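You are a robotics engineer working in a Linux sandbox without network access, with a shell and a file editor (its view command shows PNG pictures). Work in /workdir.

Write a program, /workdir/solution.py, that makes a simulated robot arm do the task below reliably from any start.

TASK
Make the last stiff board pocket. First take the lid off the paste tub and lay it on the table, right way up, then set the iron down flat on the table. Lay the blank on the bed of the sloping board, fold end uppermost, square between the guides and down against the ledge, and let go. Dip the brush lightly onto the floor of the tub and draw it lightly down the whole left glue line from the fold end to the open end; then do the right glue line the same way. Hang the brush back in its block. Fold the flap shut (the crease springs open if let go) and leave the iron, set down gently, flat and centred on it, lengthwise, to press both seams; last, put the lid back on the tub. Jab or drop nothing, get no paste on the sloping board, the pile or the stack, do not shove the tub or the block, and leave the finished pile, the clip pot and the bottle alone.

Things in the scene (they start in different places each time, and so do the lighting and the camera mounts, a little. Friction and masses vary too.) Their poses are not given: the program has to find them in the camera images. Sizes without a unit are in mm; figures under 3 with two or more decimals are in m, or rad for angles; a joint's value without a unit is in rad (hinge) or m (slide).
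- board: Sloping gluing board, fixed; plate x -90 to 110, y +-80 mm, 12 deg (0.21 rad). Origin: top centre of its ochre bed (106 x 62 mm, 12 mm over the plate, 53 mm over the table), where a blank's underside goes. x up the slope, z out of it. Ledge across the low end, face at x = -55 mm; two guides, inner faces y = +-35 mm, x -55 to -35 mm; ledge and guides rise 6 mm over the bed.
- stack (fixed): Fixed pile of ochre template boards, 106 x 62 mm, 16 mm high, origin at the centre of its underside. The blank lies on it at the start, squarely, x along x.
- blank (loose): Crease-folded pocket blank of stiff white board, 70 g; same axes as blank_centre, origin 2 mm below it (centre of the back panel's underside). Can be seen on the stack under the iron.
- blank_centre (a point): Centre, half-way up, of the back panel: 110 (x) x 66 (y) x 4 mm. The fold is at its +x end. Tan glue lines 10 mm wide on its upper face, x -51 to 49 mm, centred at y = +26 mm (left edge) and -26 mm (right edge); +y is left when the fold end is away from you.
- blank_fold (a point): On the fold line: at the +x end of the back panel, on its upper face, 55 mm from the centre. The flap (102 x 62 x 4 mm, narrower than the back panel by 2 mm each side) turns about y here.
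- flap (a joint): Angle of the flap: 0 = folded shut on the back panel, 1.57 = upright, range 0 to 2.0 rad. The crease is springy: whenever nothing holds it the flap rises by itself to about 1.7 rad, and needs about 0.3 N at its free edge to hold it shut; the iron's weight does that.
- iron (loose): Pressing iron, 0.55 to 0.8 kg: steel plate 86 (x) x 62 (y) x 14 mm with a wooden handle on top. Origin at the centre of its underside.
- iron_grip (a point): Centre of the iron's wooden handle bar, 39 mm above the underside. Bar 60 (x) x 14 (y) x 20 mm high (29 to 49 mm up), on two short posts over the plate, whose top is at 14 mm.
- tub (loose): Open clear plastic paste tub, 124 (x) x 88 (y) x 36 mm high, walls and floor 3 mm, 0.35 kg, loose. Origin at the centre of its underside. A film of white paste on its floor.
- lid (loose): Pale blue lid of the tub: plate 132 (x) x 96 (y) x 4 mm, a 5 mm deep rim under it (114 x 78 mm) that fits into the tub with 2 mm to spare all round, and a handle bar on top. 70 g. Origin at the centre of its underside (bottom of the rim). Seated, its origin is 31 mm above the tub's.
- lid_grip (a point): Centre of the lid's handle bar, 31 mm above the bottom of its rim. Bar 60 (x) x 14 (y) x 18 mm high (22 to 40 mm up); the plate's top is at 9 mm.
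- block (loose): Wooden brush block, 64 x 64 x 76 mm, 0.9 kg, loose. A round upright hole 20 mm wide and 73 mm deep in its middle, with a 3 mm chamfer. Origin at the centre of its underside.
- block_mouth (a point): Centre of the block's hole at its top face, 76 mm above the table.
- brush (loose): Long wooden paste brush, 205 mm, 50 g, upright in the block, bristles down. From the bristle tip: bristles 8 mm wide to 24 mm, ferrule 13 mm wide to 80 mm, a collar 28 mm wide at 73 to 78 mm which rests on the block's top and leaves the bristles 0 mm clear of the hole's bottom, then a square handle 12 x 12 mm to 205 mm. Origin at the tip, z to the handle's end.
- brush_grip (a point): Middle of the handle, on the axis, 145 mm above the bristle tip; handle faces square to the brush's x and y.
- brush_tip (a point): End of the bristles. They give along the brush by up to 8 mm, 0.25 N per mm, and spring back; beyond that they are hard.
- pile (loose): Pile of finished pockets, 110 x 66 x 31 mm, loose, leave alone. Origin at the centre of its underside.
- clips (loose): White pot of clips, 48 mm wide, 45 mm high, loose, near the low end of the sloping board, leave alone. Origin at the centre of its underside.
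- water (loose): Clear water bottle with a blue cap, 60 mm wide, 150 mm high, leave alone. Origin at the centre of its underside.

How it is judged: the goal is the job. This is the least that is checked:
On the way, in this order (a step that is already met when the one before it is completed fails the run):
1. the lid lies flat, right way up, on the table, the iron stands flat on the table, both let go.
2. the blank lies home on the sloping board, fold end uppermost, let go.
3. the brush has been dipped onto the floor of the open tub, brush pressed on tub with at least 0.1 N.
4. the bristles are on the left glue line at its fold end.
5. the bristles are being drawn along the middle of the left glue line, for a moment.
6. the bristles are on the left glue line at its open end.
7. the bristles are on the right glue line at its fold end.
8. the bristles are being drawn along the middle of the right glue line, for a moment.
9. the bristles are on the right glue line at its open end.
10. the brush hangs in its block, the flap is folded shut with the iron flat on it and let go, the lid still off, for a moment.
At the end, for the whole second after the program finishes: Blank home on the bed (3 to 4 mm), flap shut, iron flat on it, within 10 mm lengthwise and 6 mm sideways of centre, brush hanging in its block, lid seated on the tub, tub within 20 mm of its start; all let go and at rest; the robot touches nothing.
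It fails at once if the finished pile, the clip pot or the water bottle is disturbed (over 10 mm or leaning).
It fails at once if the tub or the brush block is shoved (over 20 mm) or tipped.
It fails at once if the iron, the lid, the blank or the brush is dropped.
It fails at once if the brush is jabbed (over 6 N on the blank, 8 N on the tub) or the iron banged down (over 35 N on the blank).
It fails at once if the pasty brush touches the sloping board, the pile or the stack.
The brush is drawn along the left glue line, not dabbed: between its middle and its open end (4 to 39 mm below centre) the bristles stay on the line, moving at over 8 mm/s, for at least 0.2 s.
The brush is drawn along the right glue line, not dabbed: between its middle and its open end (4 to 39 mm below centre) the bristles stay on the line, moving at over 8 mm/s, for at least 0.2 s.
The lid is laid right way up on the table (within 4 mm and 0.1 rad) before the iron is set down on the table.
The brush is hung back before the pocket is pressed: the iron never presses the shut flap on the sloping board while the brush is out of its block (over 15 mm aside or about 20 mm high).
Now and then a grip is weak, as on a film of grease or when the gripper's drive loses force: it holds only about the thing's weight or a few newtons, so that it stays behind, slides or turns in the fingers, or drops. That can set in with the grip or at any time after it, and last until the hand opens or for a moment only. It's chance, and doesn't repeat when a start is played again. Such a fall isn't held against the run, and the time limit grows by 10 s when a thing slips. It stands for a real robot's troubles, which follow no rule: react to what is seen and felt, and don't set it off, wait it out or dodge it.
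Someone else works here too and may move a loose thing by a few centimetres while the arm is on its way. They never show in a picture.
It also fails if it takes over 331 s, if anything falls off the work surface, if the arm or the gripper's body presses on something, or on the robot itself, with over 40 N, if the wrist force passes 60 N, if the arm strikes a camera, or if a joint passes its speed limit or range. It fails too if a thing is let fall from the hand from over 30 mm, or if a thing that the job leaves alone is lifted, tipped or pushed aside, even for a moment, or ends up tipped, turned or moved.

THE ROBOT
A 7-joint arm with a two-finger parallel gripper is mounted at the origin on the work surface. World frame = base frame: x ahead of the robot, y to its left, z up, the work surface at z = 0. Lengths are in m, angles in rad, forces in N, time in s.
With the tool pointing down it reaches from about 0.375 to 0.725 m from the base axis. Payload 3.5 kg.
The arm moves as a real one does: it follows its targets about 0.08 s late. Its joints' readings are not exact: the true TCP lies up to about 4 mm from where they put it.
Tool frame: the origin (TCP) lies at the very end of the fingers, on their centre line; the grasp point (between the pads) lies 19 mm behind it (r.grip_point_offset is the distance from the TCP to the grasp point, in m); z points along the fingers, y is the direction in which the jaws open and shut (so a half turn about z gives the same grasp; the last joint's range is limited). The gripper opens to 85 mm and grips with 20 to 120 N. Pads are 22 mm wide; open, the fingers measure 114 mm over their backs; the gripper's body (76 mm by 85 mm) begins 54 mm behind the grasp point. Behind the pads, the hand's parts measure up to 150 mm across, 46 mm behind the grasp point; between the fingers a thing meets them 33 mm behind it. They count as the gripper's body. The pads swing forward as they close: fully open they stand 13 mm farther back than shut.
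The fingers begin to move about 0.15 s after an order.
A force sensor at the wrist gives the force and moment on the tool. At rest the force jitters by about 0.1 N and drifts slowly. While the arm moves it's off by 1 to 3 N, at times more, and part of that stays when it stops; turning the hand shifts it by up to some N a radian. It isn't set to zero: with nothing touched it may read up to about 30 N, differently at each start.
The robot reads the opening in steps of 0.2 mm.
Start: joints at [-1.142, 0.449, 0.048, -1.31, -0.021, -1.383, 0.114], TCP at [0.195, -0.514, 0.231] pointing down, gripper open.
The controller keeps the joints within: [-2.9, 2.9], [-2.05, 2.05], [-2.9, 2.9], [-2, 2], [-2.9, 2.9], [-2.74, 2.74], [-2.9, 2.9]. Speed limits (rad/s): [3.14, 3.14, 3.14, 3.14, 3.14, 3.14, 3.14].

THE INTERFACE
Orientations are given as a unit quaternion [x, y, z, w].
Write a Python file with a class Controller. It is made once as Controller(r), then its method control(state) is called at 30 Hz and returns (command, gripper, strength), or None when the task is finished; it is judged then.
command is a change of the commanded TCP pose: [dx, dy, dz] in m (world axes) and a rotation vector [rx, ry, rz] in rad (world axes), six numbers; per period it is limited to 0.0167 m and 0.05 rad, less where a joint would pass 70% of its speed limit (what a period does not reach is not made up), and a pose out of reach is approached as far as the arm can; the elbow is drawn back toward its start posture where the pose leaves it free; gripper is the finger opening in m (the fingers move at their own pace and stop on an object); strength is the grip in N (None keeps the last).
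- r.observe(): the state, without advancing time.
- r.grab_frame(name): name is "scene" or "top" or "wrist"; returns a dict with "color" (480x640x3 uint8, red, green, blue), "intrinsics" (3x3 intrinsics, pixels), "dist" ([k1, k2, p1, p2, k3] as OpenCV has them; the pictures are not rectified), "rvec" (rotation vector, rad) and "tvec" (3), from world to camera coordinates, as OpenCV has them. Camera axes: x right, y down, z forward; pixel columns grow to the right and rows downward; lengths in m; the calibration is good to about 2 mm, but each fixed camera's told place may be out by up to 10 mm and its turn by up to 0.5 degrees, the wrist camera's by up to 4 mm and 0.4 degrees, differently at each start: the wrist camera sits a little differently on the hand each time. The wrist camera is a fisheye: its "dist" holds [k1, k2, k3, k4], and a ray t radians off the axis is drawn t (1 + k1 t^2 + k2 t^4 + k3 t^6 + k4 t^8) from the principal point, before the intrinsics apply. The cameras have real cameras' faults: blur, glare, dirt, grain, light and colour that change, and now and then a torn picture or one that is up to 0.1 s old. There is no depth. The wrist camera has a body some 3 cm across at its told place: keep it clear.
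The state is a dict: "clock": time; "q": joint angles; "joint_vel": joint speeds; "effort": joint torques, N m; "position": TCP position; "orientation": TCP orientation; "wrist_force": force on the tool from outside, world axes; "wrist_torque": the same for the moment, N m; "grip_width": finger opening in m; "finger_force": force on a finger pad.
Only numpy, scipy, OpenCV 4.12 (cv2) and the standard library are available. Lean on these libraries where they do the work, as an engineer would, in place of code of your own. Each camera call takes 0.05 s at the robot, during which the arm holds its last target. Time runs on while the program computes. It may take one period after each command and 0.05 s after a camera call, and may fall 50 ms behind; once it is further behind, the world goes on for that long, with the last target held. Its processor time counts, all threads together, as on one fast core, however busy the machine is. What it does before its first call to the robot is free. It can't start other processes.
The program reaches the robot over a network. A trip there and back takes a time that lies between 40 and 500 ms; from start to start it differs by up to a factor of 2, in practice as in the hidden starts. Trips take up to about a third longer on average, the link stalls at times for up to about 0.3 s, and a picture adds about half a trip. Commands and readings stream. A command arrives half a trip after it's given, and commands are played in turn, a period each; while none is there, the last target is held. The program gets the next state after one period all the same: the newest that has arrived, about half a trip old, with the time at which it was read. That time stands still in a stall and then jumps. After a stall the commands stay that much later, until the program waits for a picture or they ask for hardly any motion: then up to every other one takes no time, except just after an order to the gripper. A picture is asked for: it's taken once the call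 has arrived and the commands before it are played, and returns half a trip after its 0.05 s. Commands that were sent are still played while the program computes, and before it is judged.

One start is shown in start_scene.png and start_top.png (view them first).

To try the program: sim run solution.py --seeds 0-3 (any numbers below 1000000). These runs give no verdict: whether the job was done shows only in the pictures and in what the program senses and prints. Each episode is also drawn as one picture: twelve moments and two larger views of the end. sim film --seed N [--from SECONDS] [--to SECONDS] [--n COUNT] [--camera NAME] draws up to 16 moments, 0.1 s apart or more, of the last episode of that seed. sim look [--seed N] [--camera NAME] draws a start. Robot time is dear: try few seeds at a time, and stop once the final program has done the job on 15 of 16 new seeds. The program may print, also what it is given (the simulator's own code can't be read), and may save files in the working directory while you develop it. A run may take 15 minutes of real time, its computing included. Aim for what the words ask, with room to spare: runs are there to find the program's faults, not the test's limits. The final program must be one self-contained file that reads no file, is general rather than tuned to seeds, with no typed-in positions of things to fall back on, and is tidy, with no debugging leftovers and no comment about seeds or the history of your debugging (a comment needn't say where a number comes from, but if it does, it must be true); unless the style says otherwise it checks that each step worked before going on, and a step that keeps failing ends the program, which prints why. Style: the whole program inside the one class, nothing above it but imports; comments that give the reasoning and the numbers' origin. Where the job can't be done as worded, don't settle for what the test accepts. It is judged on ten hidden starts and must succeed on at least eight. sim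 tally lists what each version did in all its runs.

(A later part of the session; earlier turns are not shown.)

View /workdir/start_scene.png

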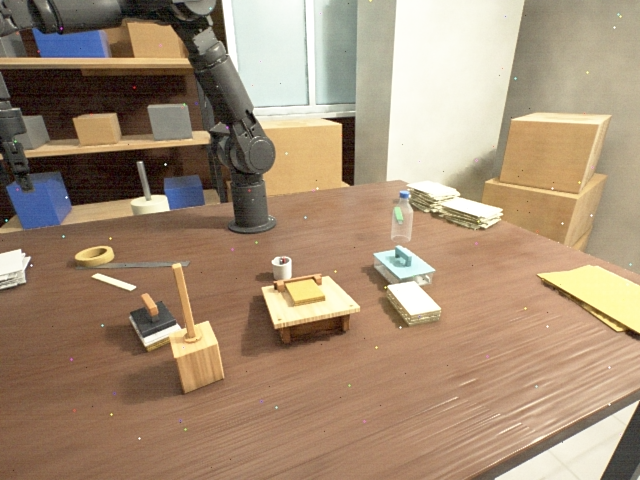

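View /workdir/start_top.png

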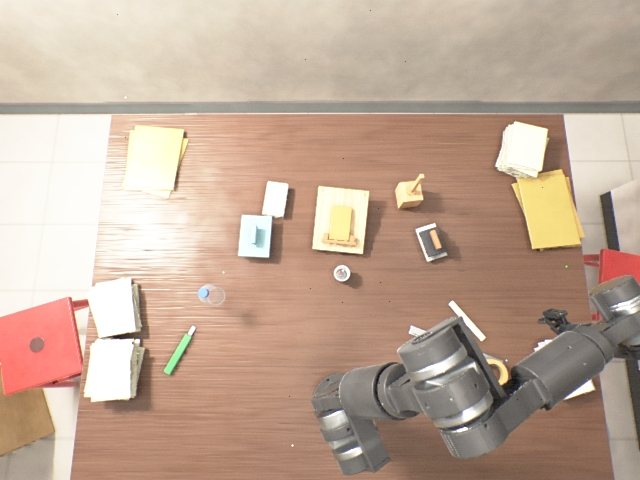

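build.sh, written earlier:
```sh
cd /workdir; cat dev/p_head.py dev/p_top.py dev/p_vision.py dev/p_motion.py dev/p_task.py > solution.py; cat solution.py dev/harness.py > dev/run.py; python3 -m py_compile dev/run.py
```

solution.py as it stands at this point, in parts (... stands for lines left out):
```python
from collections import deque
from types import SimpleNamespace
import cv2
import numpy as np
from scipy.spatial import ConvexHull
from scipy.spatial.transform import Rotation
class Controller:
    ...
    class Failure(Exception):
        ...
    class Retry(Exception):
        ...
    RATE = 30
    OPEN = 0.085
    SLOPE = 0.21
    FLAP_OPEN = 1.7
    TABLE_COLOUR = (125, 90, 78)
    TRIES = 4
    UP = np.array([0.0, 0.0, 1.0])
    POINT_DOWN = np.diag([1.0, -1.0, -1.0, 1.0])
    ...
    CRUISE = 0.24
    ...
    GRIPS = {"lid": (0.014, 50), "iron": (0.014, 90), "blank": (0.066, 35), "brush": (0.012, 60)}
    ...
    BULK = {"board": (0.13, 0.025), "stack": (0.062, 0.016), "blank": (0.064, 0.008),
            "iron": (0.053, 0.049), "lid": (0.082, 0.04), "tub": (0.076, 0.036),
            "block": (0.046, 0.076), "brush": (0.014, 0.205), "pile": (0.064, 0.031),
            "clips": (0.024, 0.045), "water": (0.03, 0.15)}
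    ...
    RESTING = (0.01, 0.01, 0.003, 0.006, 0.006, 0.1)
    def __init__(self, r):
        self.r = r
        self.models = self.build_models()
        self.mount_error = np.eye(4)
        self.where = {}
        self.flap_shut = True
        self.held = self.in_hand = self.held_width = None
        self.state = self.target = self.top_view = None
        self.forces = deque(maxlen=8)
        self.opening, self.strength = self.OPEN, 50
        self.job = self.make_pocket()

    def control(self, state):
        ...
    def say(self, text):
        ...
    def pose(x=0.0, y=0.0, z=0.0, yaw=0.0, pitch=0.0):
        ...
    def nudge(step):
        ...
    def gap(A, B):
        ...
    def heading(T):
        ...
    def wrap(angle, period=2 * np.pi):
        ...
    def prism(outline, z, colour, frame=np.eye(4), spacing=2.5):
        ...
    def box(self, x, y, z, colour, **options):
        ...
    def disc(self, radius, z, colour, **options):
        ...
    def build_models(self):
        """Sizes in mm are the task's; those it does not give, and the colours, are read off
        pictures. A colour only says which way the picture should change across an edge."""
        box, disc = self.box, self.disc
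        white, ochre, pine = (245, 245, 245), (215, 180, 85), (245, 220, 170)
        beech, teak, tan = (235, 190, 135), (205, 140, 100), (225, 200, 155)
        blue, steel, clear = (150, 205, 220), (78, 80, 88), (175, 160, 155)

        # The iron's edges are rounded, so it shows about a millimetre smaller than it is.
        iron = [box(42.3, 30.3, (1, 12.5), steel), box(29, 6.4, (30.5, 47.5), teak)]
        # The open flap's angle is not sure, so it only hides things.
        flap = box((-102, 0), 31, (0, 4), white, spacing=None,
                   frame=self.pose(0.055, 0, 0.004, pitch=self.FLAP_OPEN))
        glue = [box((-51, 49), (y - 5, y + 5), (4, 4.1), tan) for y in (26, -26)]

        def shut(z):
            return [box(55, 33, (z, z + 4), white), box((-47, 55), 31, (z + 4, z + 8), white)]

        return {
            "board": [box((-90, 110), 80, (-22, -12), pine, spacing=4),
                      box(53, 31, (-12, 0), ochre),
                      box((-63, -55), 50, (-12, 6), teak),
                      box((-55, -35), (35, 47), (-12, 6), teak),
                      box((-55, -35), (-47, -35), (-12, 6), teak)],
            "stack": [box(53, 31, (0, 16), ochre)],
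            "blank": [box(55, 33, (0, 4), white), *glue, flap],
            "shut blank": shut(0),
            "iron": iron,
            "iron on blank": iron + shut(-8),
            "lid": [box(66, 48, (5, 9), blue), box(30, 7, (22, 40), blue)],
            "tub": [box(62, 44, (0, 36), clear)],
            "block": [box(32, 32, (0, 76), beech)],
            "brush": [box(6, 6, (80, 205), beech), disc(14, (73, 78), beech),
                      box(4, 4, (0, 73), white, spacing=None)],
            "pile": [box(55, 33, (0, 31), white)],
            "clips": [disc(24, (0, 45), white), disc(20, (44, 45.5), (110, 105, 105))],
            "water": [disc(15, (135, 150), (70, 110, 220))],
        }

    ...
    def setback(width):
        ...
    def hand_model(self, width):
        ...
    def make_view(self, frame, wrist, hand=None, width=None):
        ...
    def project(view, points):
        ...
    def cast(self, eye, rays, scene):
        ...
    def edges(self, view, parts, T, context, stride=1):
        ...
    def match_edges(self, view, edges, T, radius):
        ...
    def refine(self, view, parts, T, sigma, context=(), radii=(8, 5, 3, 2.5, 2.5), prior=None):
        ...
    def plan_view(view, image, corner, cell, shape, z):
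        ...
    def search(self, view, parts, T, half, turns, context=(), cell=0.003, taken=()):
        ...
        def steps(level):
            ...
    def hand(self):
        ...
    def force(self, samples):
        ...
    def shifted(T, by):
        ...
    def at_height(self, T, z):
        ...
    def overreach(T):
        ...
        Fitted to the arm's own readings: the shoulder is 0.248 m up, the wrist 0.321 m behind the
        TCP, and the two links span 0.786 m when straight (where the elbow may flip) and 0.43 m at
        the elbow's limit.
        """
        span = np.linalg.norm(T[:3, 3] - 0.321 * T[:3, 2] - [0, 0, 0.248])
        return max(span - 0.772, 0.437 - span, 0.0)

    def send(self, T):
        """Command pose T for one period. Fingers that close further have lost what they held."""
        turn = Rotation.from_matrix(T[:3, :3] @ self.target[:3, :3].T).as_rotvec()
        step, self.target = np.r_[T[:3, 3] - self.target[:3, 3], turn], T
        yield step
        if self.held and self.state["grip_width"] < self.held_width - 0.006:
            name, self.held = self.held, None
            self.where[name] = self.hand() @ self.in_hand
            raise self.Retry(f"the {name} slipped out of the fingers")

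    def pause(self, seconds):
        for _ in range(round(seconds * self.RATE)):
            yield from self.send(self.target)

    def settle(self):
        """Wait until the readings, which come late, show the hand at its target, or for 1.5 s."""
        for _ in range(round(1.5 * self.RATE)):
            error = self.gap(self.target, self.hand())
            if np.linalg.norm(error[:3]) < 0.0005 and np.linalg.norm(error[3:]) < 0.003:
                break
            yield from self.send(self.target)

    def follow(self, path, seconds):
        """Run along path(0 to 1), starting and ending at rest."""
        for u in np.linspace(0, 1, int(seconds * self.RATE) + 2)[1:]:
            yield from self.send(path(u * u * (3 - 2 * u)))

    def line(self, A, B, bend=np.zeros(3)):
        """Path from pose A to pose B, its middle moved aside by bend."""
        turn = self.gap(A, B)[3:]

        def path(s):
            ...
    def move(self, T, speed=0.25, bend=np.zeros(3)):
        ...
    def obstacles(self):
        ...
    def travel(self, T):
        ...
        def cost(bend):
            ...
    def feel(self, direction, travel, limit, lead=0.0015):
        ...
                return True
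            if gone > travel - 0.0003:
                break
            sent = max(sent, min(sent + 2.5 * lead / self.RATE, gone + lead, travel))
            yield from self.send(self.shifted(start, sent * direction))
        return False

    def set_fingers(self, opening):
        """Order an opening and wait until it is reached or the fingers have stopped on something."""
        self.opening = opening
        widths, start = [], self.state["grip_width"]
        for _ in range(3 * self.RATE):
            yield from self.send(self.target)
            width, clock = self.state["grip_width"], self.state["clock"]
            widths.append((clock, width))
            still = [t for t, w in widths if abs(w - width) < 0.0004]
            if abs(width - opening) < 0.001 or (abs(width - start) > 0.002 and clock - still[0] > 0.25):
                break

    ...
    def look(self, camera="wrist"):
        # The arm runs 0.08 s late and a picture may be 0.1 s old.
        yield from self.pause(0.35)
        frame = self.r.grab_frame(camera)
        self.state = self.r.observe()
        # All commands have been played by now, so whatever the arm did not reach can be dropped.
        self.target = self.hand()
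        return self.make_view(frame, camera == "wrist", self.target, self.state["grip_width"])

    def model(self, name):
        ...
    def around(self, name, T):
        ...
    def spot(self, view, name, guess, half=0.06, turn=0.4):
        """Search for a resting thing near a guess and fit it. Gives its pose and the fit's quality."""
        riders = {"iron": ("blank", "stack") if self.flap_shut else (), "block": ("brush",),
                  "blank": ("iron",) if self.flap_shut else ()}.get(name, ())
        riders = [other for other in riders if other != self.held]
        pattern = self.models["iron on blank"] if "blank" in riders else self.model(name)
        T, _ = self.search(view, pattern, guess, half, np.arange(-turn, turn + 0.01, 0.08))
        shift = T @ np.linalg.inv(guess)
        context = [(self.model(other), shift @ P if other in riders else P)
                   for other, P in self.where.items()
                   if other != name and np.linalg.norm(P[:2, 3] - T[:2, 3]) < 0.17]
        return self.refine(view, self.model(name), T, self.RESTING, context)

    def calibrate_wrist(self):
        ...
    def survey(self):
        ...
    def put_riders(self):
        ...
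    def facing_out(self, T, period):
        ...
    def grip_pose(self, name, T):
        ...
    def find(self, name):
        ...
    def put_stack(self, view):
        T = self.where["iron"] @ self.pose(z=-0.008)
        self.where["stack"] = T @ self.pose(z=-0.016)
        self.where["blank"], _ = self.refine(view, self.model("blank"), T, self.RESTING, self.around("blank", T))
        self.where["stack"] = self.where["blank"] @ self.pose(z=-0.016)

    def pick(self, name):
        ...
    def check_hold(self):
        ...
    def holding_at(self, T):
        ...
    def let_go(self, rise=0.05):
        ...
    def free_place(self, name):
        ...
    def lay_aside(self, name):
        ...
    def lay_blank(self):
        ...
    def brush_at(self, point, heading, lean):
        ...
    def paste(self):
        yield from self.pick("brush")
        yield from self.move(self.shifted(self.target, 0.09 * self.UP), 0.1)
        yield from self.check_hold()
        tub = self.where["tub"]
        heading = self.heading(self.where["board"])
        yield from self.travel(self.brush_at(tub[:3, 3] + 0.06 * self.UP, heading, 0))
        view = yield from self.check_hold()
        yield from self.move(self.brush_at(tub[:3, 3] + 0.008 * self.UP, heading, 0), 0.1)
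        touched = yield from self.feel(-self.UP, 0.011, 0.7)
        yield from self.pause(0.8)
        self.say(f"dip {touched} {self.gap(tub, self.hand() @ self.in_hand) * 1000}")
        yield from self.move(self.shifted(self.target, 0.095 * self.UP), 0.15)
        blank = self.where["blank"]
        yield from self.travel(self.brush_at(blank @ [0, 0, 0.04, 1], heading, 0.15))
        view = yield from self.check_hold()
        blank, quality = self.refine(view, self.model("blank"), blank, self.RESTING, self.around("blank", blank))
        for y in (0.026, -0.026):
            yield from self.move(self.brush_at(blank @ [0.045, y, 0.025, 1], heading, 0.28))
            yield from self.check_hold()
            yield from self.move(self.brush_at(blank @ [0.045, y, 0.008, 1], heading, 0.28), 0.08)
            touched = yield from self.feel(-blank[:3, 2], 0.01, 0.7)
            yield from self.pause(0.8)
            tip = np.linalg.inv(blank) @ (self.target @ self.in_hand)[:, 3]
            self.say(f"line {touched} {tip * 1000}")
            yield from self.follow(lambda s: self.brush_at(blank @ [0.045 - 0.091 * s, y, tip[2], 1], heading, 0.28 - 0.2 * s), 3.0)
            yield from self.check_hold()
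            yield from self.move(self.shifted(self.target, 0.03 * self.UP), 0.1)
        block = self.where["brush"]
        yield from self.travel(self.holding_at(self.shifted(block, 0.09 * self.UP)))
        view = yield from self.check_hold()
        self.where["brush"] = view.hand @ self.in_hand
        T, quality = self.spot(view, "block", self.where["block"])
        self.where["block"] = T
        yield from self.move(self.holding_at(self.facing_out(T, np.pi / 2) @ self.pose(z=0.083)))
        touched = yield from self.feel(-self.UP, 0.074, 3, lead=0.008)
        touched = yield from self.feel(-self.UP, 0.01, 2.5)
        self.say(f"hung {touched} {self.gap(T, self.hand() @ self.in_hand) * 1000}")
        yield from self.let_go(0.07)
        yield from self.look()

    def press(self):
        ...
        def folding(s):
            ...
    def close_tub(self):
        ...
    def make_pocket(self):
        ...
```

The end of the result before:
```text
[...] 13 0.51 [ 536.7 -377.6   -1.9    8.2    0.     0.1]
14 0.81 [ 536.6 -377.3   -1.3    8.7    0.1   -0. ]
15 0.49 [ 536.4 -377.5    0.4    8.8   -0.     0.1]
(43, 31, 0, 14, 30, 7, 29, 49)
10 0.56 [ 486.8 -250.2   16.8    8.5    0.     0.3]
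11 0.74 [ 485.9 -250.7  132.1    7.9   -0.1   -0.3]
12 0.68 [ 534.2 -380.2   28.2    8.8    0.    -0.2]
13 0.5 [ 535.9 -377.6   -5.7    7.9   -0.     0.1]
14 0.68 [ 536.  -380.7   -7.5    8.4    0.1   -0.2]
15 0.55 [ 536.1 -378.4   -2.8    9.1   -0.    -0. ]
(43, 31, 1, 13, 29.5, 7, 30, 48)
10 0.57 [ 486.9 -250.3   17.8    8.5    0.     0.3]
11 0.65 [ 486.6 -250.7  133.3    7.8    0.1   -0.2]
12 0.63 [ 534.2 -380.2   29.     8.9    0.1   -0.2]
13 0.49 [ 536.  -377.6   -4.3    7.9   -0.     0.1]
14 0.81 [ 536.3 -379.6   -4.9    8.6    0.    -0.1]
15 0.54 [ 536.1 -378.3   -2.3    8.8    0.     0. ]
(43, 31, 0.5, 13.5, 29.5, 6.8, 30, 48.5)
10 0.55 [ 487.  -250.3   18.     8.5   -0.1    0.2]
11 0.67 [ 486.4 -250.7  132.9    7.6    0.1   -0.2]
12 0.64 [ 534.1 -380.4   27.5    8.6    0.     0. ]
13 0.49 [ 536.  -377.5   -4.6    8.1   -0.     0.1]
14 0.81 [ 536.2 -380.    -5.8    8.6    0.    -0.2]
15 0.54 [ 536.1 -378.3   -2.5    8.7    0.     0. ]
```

```bash
cd /workdir; cat > dev/ed.py <<'E'
def sub(fn,*pairs):
    s=open(fn).read()
    for a,b in zip(pairs[::2],pairs[1::2]):
        assert s.count(a)==1,(s.count(a),a)
        s=s.replace(a,b)
    open(fn,'w').write(s)
def between(fn,a,b,new):
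    s=open(fn).read(); i=s.index(a); j=s.index(b,i) if b else len(s); open(fn,'w').write(s[:i]+new+s[j:])
V,Mo,Ta,To=['dev/p_%s.py'%n for n in('vision','motion','task','top')]
E
python3 - <<'E'
exec(open('dev/ed.py').read())
sub(V,'''        # The iron's edges are rounded, so it shows about a millimetre smaller than it is.
        iron = [box(42.3, 30.3, (1, 12.5), steel), box(29, 6.4, (30.5, 47.5), teak)]''','''        # The iron's edges are bevelled and shine, so it shows a little smaller than it is.
        iron = [box(41.7, 29.7, (1, 13.5), steel), box(29.3, 6.7, (30, 48.3), teak)]''',
'(4, 4.1), tan) for y','(4, 4.1), tan, spacing=8) for y',
'''            "shut blank": shut(0),''','''            "back panel": [box(55, 33, (0, 4), white)],
            "shut blank": shut(0),''')
between(Mo,'    def send(self, T)','    def pause','''    def send(self, T):
        """Command pose T for one period. Fingers that close further have lost what they held."""
        turn = Rotation.from_matrix(T[:3, :3] @ self.target[:3, :3].T).as_rotvec()
        step, self.target = np.r_[T[:3, 3] - self.target[:3, 3], turn], T
        if self.held and self.steer is not None:
            # Joint friction leaves the hand up to 1.5 mm off. Across a precise stroke that is
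            # integrated away, slowly enough (1 / s) to stay stable over the slowest link.
            error = ((T - self.hand()) @ self.in_hand)[:3, 3]
            step[:3] += np.clip(error - (error @ self.steer) * self.steer, -0.002, 0.002) / self.RATE
        yield step
        if self.held and self.state["grip_width"] < self.held_width - 0.006:
            name, self.held, self.steer = self.held, None, None
            self.where[name] = self.hand() @ self.in_hand
            raise self.Retry(f"the {name} slipped out of the fingers")

''')
between(Mo,'    def settle(self)','    def follow','''    def settle(self):
        """Wait until the readings, which come late, show the hand at rest near its target."""
        seen = []
        for _ in range(2 * self.RATE):
            clock, position = self.state["clock"], self.hand()[:3, 3]
            seen.append((clock, position))
            before = [p for t, p in seen if t < clock - 0.15]
            if (before and np.linalg.norm(position - before[-1]) < 0.0002
                    and np.linalg.norm(position - self.target[:3, 3]) < 0.0025):
                break
            yield from self.send(self.target)

''')
between(Mo,'    def feel(','    def set_fingers','''    def feel(self, direction, travel, limit, lead=0.0018):
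        """Creep along direction until the wrist feels limit newtons, or for the whole travel.

        The command never runs more than lead ahead of the last reading. The arm gives about
        7 N a millimetre, so that bounds the push however late the readings come. Gives whether
        something was felt.
        """
        yield from self.settle()
        zero, start, origin, sent = self.force(5), self.target, self.hand()[:3, 3], 0.0
        self.steer, felt, slack = direction, False, 0.0
        for _ in range(round((travel / lead + 2) * self.RATE)):
            gone = (self.hand()[:3, 3] - origin) @ direction
            push = (zero - self.force(3)) @ direction
            felt = push > limit
            if felt or gone > travel:
                break
            # An arm that is held back by its own friction, and by nothing else, gets more lead.
            if push < 0.3 * limit and np.linalg.norm(self.state["joint_vel"]) < 0.5:
                slack = min(slack + 0.0002 / self.RATE, 0.0007)
            sent = max(sent, min(sent + 3 * lead / self.RATE, gone + lead + slack, travel + 0.001))
            yield from self.send(self.shifted(start, sent * direction))
        self.steer = None
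        if felt:
            yield from self.move(self.shifted(start, gone * direction))
        return felt

''')
sub(Mo,'''        # All commands have been played by now, so whatever the arm did not reach can be dropped.
        self.target = self.hand()
        return self.make_view(frame, camera == "wrist", self.target, self.state["grip_width"])''','''        # All commands have been played by now, so what the arm did not reach can be written off;
        # by half only if it is small enough to be friction.
        error = self.gap(self.target, self.hand())
        self.target = self.target @ self.nudge(error * (0.5 if np.linalg.norm(error[:3]) < 0.002 else 1))
        return self.make_view(frame, camera == "wrist", self.hand(), self.state["grip_width"])''',
'''        pattern = self.models["iron on blank"] if "blank" in riders else self.model(name)''','''        pattern = self.models["iron on blank" if "blank" in riders else "back panel" if name == "blank" else name]''',
'''T, self.RESTING, context)''','''T, self.RESTING if name != "iron" else (.01,.01,.001,.004,.004,.1), context)''')
sub(To,'self.state = self.target = self.top_view = None','self.state = self.target = self.steer = self.top_view = None')
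sub(Ta,'''        self.where["stack"] = self.where["blank"] @ self.pose(z=-0.016)''','''        self.where["stack"] = self.where["blank"] @ self.pose(z=-0.016)
        self.where["iron"] = self.at_height(self.where["iron"], self.where["blank"][2, 3] + 0.008)''',
'''            yield from self.follow(lambda s: self.brush_at(blank @ [0.045 - 0.091 * s, y, tip[2], 1], heading, 0.28 - 0.2 * s), 3.0)
''','''            self.steer = blank[:3, 0]
            yield from self.follow(lambda s: self.brush_at(blank @ [0.045 - 0.091 * s, y, tip[2], 1], heading, 0.28 - 0.2 * s), 3.0)
            self.steer = None
''')
E
sh dev/build.sh; time sim run dev/run.py --seeds 0 | head -3; tail -n +24 data/run_9323.txt
```

```text
seed 0: ran (156.61 s, 1.06 s of it while the program computed)
  peaks (forces smoothed over 0.04 s; joint_speed as a share of its limit): {'wrist_N': 21.07, 'joint_speed': 0.3}
  printed:
  15.8   v6 fit lid q=0.92 [500.  294.9  29.3 -20.4   0.3   0. ] d=[-2.   0.8 -0.8  0.9  4.6  6.9]
  19.4   v7 fit lid q=0.85 [500.6 295.   59.1 -20.4   0.5   0.2] d=[ 0.2  0.1 -0.6  0.9  4.9  1. ]
  19.4 >> hold lid q 0.85 [ 0.16  0.07 -0.58  0.92  4.93  0.97]
  22.0   v8 fit lid q=0.88 [460.1 475.   29.9 -20.4   0.1   0. ] d=[-0.3 -0.  -0.2  0.3  1.8  0.3]
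  22.0 >> hold lid q 0.88 [-0.3  -0.   -0.16  0.28  1.77  0.29]
  25.8 >> touched True -0.0026177159709907215
  28.4   v9 search lid s=0.82 [460.1 474.9  -2.6 -20.4  -0.    0. ]
  28.4   v9 fit lid q=0.92 [459.9 475.2  -2.6 -20.4   0.3   0.1] d=[-0.3  0.3  0.1  1.3  4.6 -0.5]
  35.7   v10 search iron on blank s=0.45 [ 485.9 -249.6   23.8    8.9   -0.    -0. ]
  35.7   v10 fit iron q=0.62 [ 487.4 -250.7   22.6    8.2   -0.    -0. ] d=[  1.3  -1.3  -1.1   0.2  -0.7 -13.6]
  35.7   v10 fit shut blank q=0.83 [ 486.9 -251.4   16.4    8.8    0.1    0. ] d=[-0.7 -0.6  1.8  0.7  1.8 10.7]
  40.5   v11 fit iron q=0.70 [ 488.6 -251.3  138.3    7.9   -0.    -0.5] d=[ 0.8 -0.5 -1.7 -8.7  0.9 -5.6]
  40.5 >> hold iron q 0.70 [ 0.84 -0.53 -1.74 -8.66  0.92 -5.56]
  43.4   v12 fit iron q=0.60 [ 534.5 -380.7   27.8    8.2    1.3   -0.3] d=[ 0.2  0.1 -2.  -5.  22.   2.4]
  43.4 >> hold iron q 0.60 [ 0.24  0.05 -1.99 -4.96 21.96  2.43]
  47.1 >> touched True 0.00043854585450888925
  49.5   v13 search iron s=0.28 [ 538.  -377.1    0.4    8.2   -0.    -0. ]
  49.5   v13 fit iron q=0.46 [ 535.3 -378.8   -0.4    7.7   -0.     0. ] d=[-2.9 -1.2 -0.8  0.7 -0.  -8.6]
  53.5   v14 search back panel s=0.62 [ 486.9 -251.4   16.4    8.8    0.1    0. ]
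  53.5   v14 fit blank q=0.53 [ 487.3 -251.5   16.8    8.6    0.     0.1] d=[ 0.4 -0.1  0.4  1.4 -0.1 -2.3]
  57.4   v15 fit blank q=0.94 [ 486.8 -251.6   78.9    8.6   -0.4    0.2] d=[-0.6 -0.  -2.7  1.8 -7.3 -0.6]
  57.4 >> hold blank q 0.94 [-0.56 -0.03 -2.65  1.79 -7.26 -0.57]
  61.1   v16 fit blank q=0.83 [543.8 -10.5  83.1 -11.6 -11.5   0.3] d=[-0.9  0.2 -3.   0.6  3.  -0.1]
  61.1 >> hold blank q 0.83 [-0.95  0.15 -3.02  0.6   3.01 -0.12]
  61.1   v16 fit board q=0.75 [552.3 -13.4  51.2 -11.7 -11.7   0.3] d=[ 4.4 -0.8 -1.2  0.1 -0.4 -1.1]
  65.1 >> touched True [ 2.91 -0.07  3.41 -0.75 -0.3   0.26]
  65.5 >> touched True [ 2.89 -0.07  3.46 -1.09 -0.13  0.34]
  67.8   v17 fit blank q=0.99 [553.  -13.1  52.  -11.8 -11.7   0.4] d=[ 0.8  0.5  0.7  1.8  0.4 -0.3]
  71.0   v18 search block s=0.76 [ 629.4 -209.     0.8   15.5    0.7    0. ]
  71.0   v18 fit block q=0.82 [ 629.1 -208.7    1.9   16.2    0.8    0. ] d=[-0.2  0.4  1.1 -0.3  2.7 12.2]
  71.0   v18 fit brush q=0.60 [ 629.7 -209.5    4.9    5.4    0.7    0.4] d=[   0.3   -0.9    0.     8.8   -3.3 -189.3]
  75.7   v19 fit brush q=0.48 [ 631.2 -210.6   95.2    5.4    0.8    0.7] d=[ 0.6 -0.8 -0.8  5.3  3.4  0.8]
  75.7 >> hold brush q 0.48 [ 0.56 -0.76 -0.83  5.32  3.41  0.84]
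  81.4   v20 fit brush q=0.42 [499.3 293.1  56.7 -11.8   0.2   0.2] d=[ 0.7 -0.8 -0.6  4.7  1.2 -0. ]
  81.4 >> hold brush q 0.42 [ 0.68 -0.8  -0.62  4.7   1.21 -0.02]
  86.1 >> dip True [ -0.55  -0.95   3.91  -1.46  -4.35 152.77]
  90.7   v21 fit brush q=0.54 [544.7 -12.2  90.4 -11.8  -9.    0.3] d=[ 0.2 -0.1 -0.2  5.5 -8.3 -0.5]
  90.7 >> hold brush q 0.54 [ 0.24 -0.08 -0.25  5.55 -8.33 -0.52]
  90.7   v21 fit blank q=0.28 [553.3 -12.1  53.1 -12.1 -11.7   0.5] d=[ 0.3  1.   1.   0.   0.1 -5.6]
  92.1   v22 fit brush q=0.53 [597.2   4.2  87.3 -11.8 -16.    0.4] d=[ 0.4  0.  -0.7  5.4  2.9 -0.7]
  92.1 >> hold brush q 0.53 [ 0.39  0.02 -0.67  5.35  2.92 -0.72]
  95.8 >> line True [  45.     26.      4.94 1000.  ]
  99.7   v23 fit brush q=0.43 [513.5  22.9  48.5 -11.7  -5.1   0.3] d=[-0.2 -0.  -0.4  3.9 -9.4 -0.5]
  99.7 >> hold brush q 0.43 [-0.18 -0.05 -0.38  3.93 -9.38 -0.46]
 101.8   v24 fit brush q=0.62 [586.4 -47.6  85.8 -11.9 -15.9   0.5] d=[ 0.5 -0.5 -0.9  8.1  2.7 -0.4]
 101.8 >> hold brush q 0.62 [ 0.53 -0.45 -0.93  8.06  2.74 -0.41]
 104.9 >> line True [  45.    -26.      4.56 1000.  ]
 108.7   v25 fit brush q=0.50 [503.9 -28.9  47.8 -11.7  -4.7   0.4] d=[ 0.9 -0.8 -0.5  6.4 -1.5 -1.1]
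 108.7 >> hold brush q 0.50 [ 0.92 -0.77 -0.52  6.39 -1.47 -1.13]
 112.2   v26 fit brush q=0.47 [ 630.7 -210.5   94.8    5.3    0.8    0.7] d=[ 0.5 -0.9 -0.5  6.1  2.7  0.1]
 112.2 >> hold brush q 0.47 [ 0.46 -0.91 -0.48  6.12  2.74  0.14]
 112.2   v26 search block s=0.75 [ 629.1 -208.7    1.9   16.2    0.8    0. ]
 112.2   v26 fit block q=0.90 [ 629.4 -208.7    2.7   16.2    0.9    0. ] d=[ 0.3 -0.1  0.8  0.3  1.5 -0. ]
 120.3 >> hung True [ 1.77 -0.43  2.1  -0.51 -0.49 -1.68]
 126.6   v28 search iron s=0.27 [ 535.3 -378.8   -0.4   12.3   -0.     0. ]
 126.6   v28 fit iron q=0.54 [ 535.4 -378.8   -0.7    7.8   -0.1    0. ] d=[  0.   -0.   -0.3   0.5  -0.6 -77.6]
 130.2   v29 fit iron q=0.69 [ 535.4 -379.    27.5    7.4   -0.5   -0.6] d=[  0.2  -0.4  -1.6 -14.5  -9.2  -7. ]
 130.2 >> hold iron q 0.69 [  0.24  -0.37  -1.63 -14.52  -9.18  -6.96]
 134.8   v30 fit iron q=0.77 [576.  -20.3 182.1 -11.7 -11.2  -0.1] d=[-0.2 -1.1 -2.6 -7.3  9.2  1.5]
 134.8 >> hold iron q 0.77 [-0.24 -1.08 -2.65 -7.3   9.25  1.54]
 140.2   v31 fit iron q=0.88 [550.3 -13.3  67.8 -11.4  -9.6   0. ] d=[-1.4 -0.8 -1.3 -5.7 36.1  6.6]
 140.2 >> hold iron q 0.88 [-1.36 -0.75 -1.32 -5.72 36.09  6.57]
 142.1 >> pressed True [ 2.18  0.33  9.26 -0.01 -0.92 -0.14]
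 147.7   v33 search tub s=0.71 [499.9 295.   -1.7 -20.4   0.3   0. ]
 147.7   v33 fit tub q=0.71 [499.2 294.8   4.8 -20.5   0.2   0.1] d=[-0.6 -0.4  6.5  0.5 -1.2 -1.1]
 151.7   v34 search lid s=0.81 [459.9 475.2  -2.6 -20.4   0.3   0.1]
 151.7   v34 fit lid q=0.92 [459.9 475.2  -2.7 -20.4   0.4   0.1] d=[-0.1  0.  -0.1  0.7  2.   0.2]
 155.0 >> retry the lid slipped out of the fingers
 155.0 >> done

real	5m25.299s
user	0m0.028s
sys	0m0.033s
```

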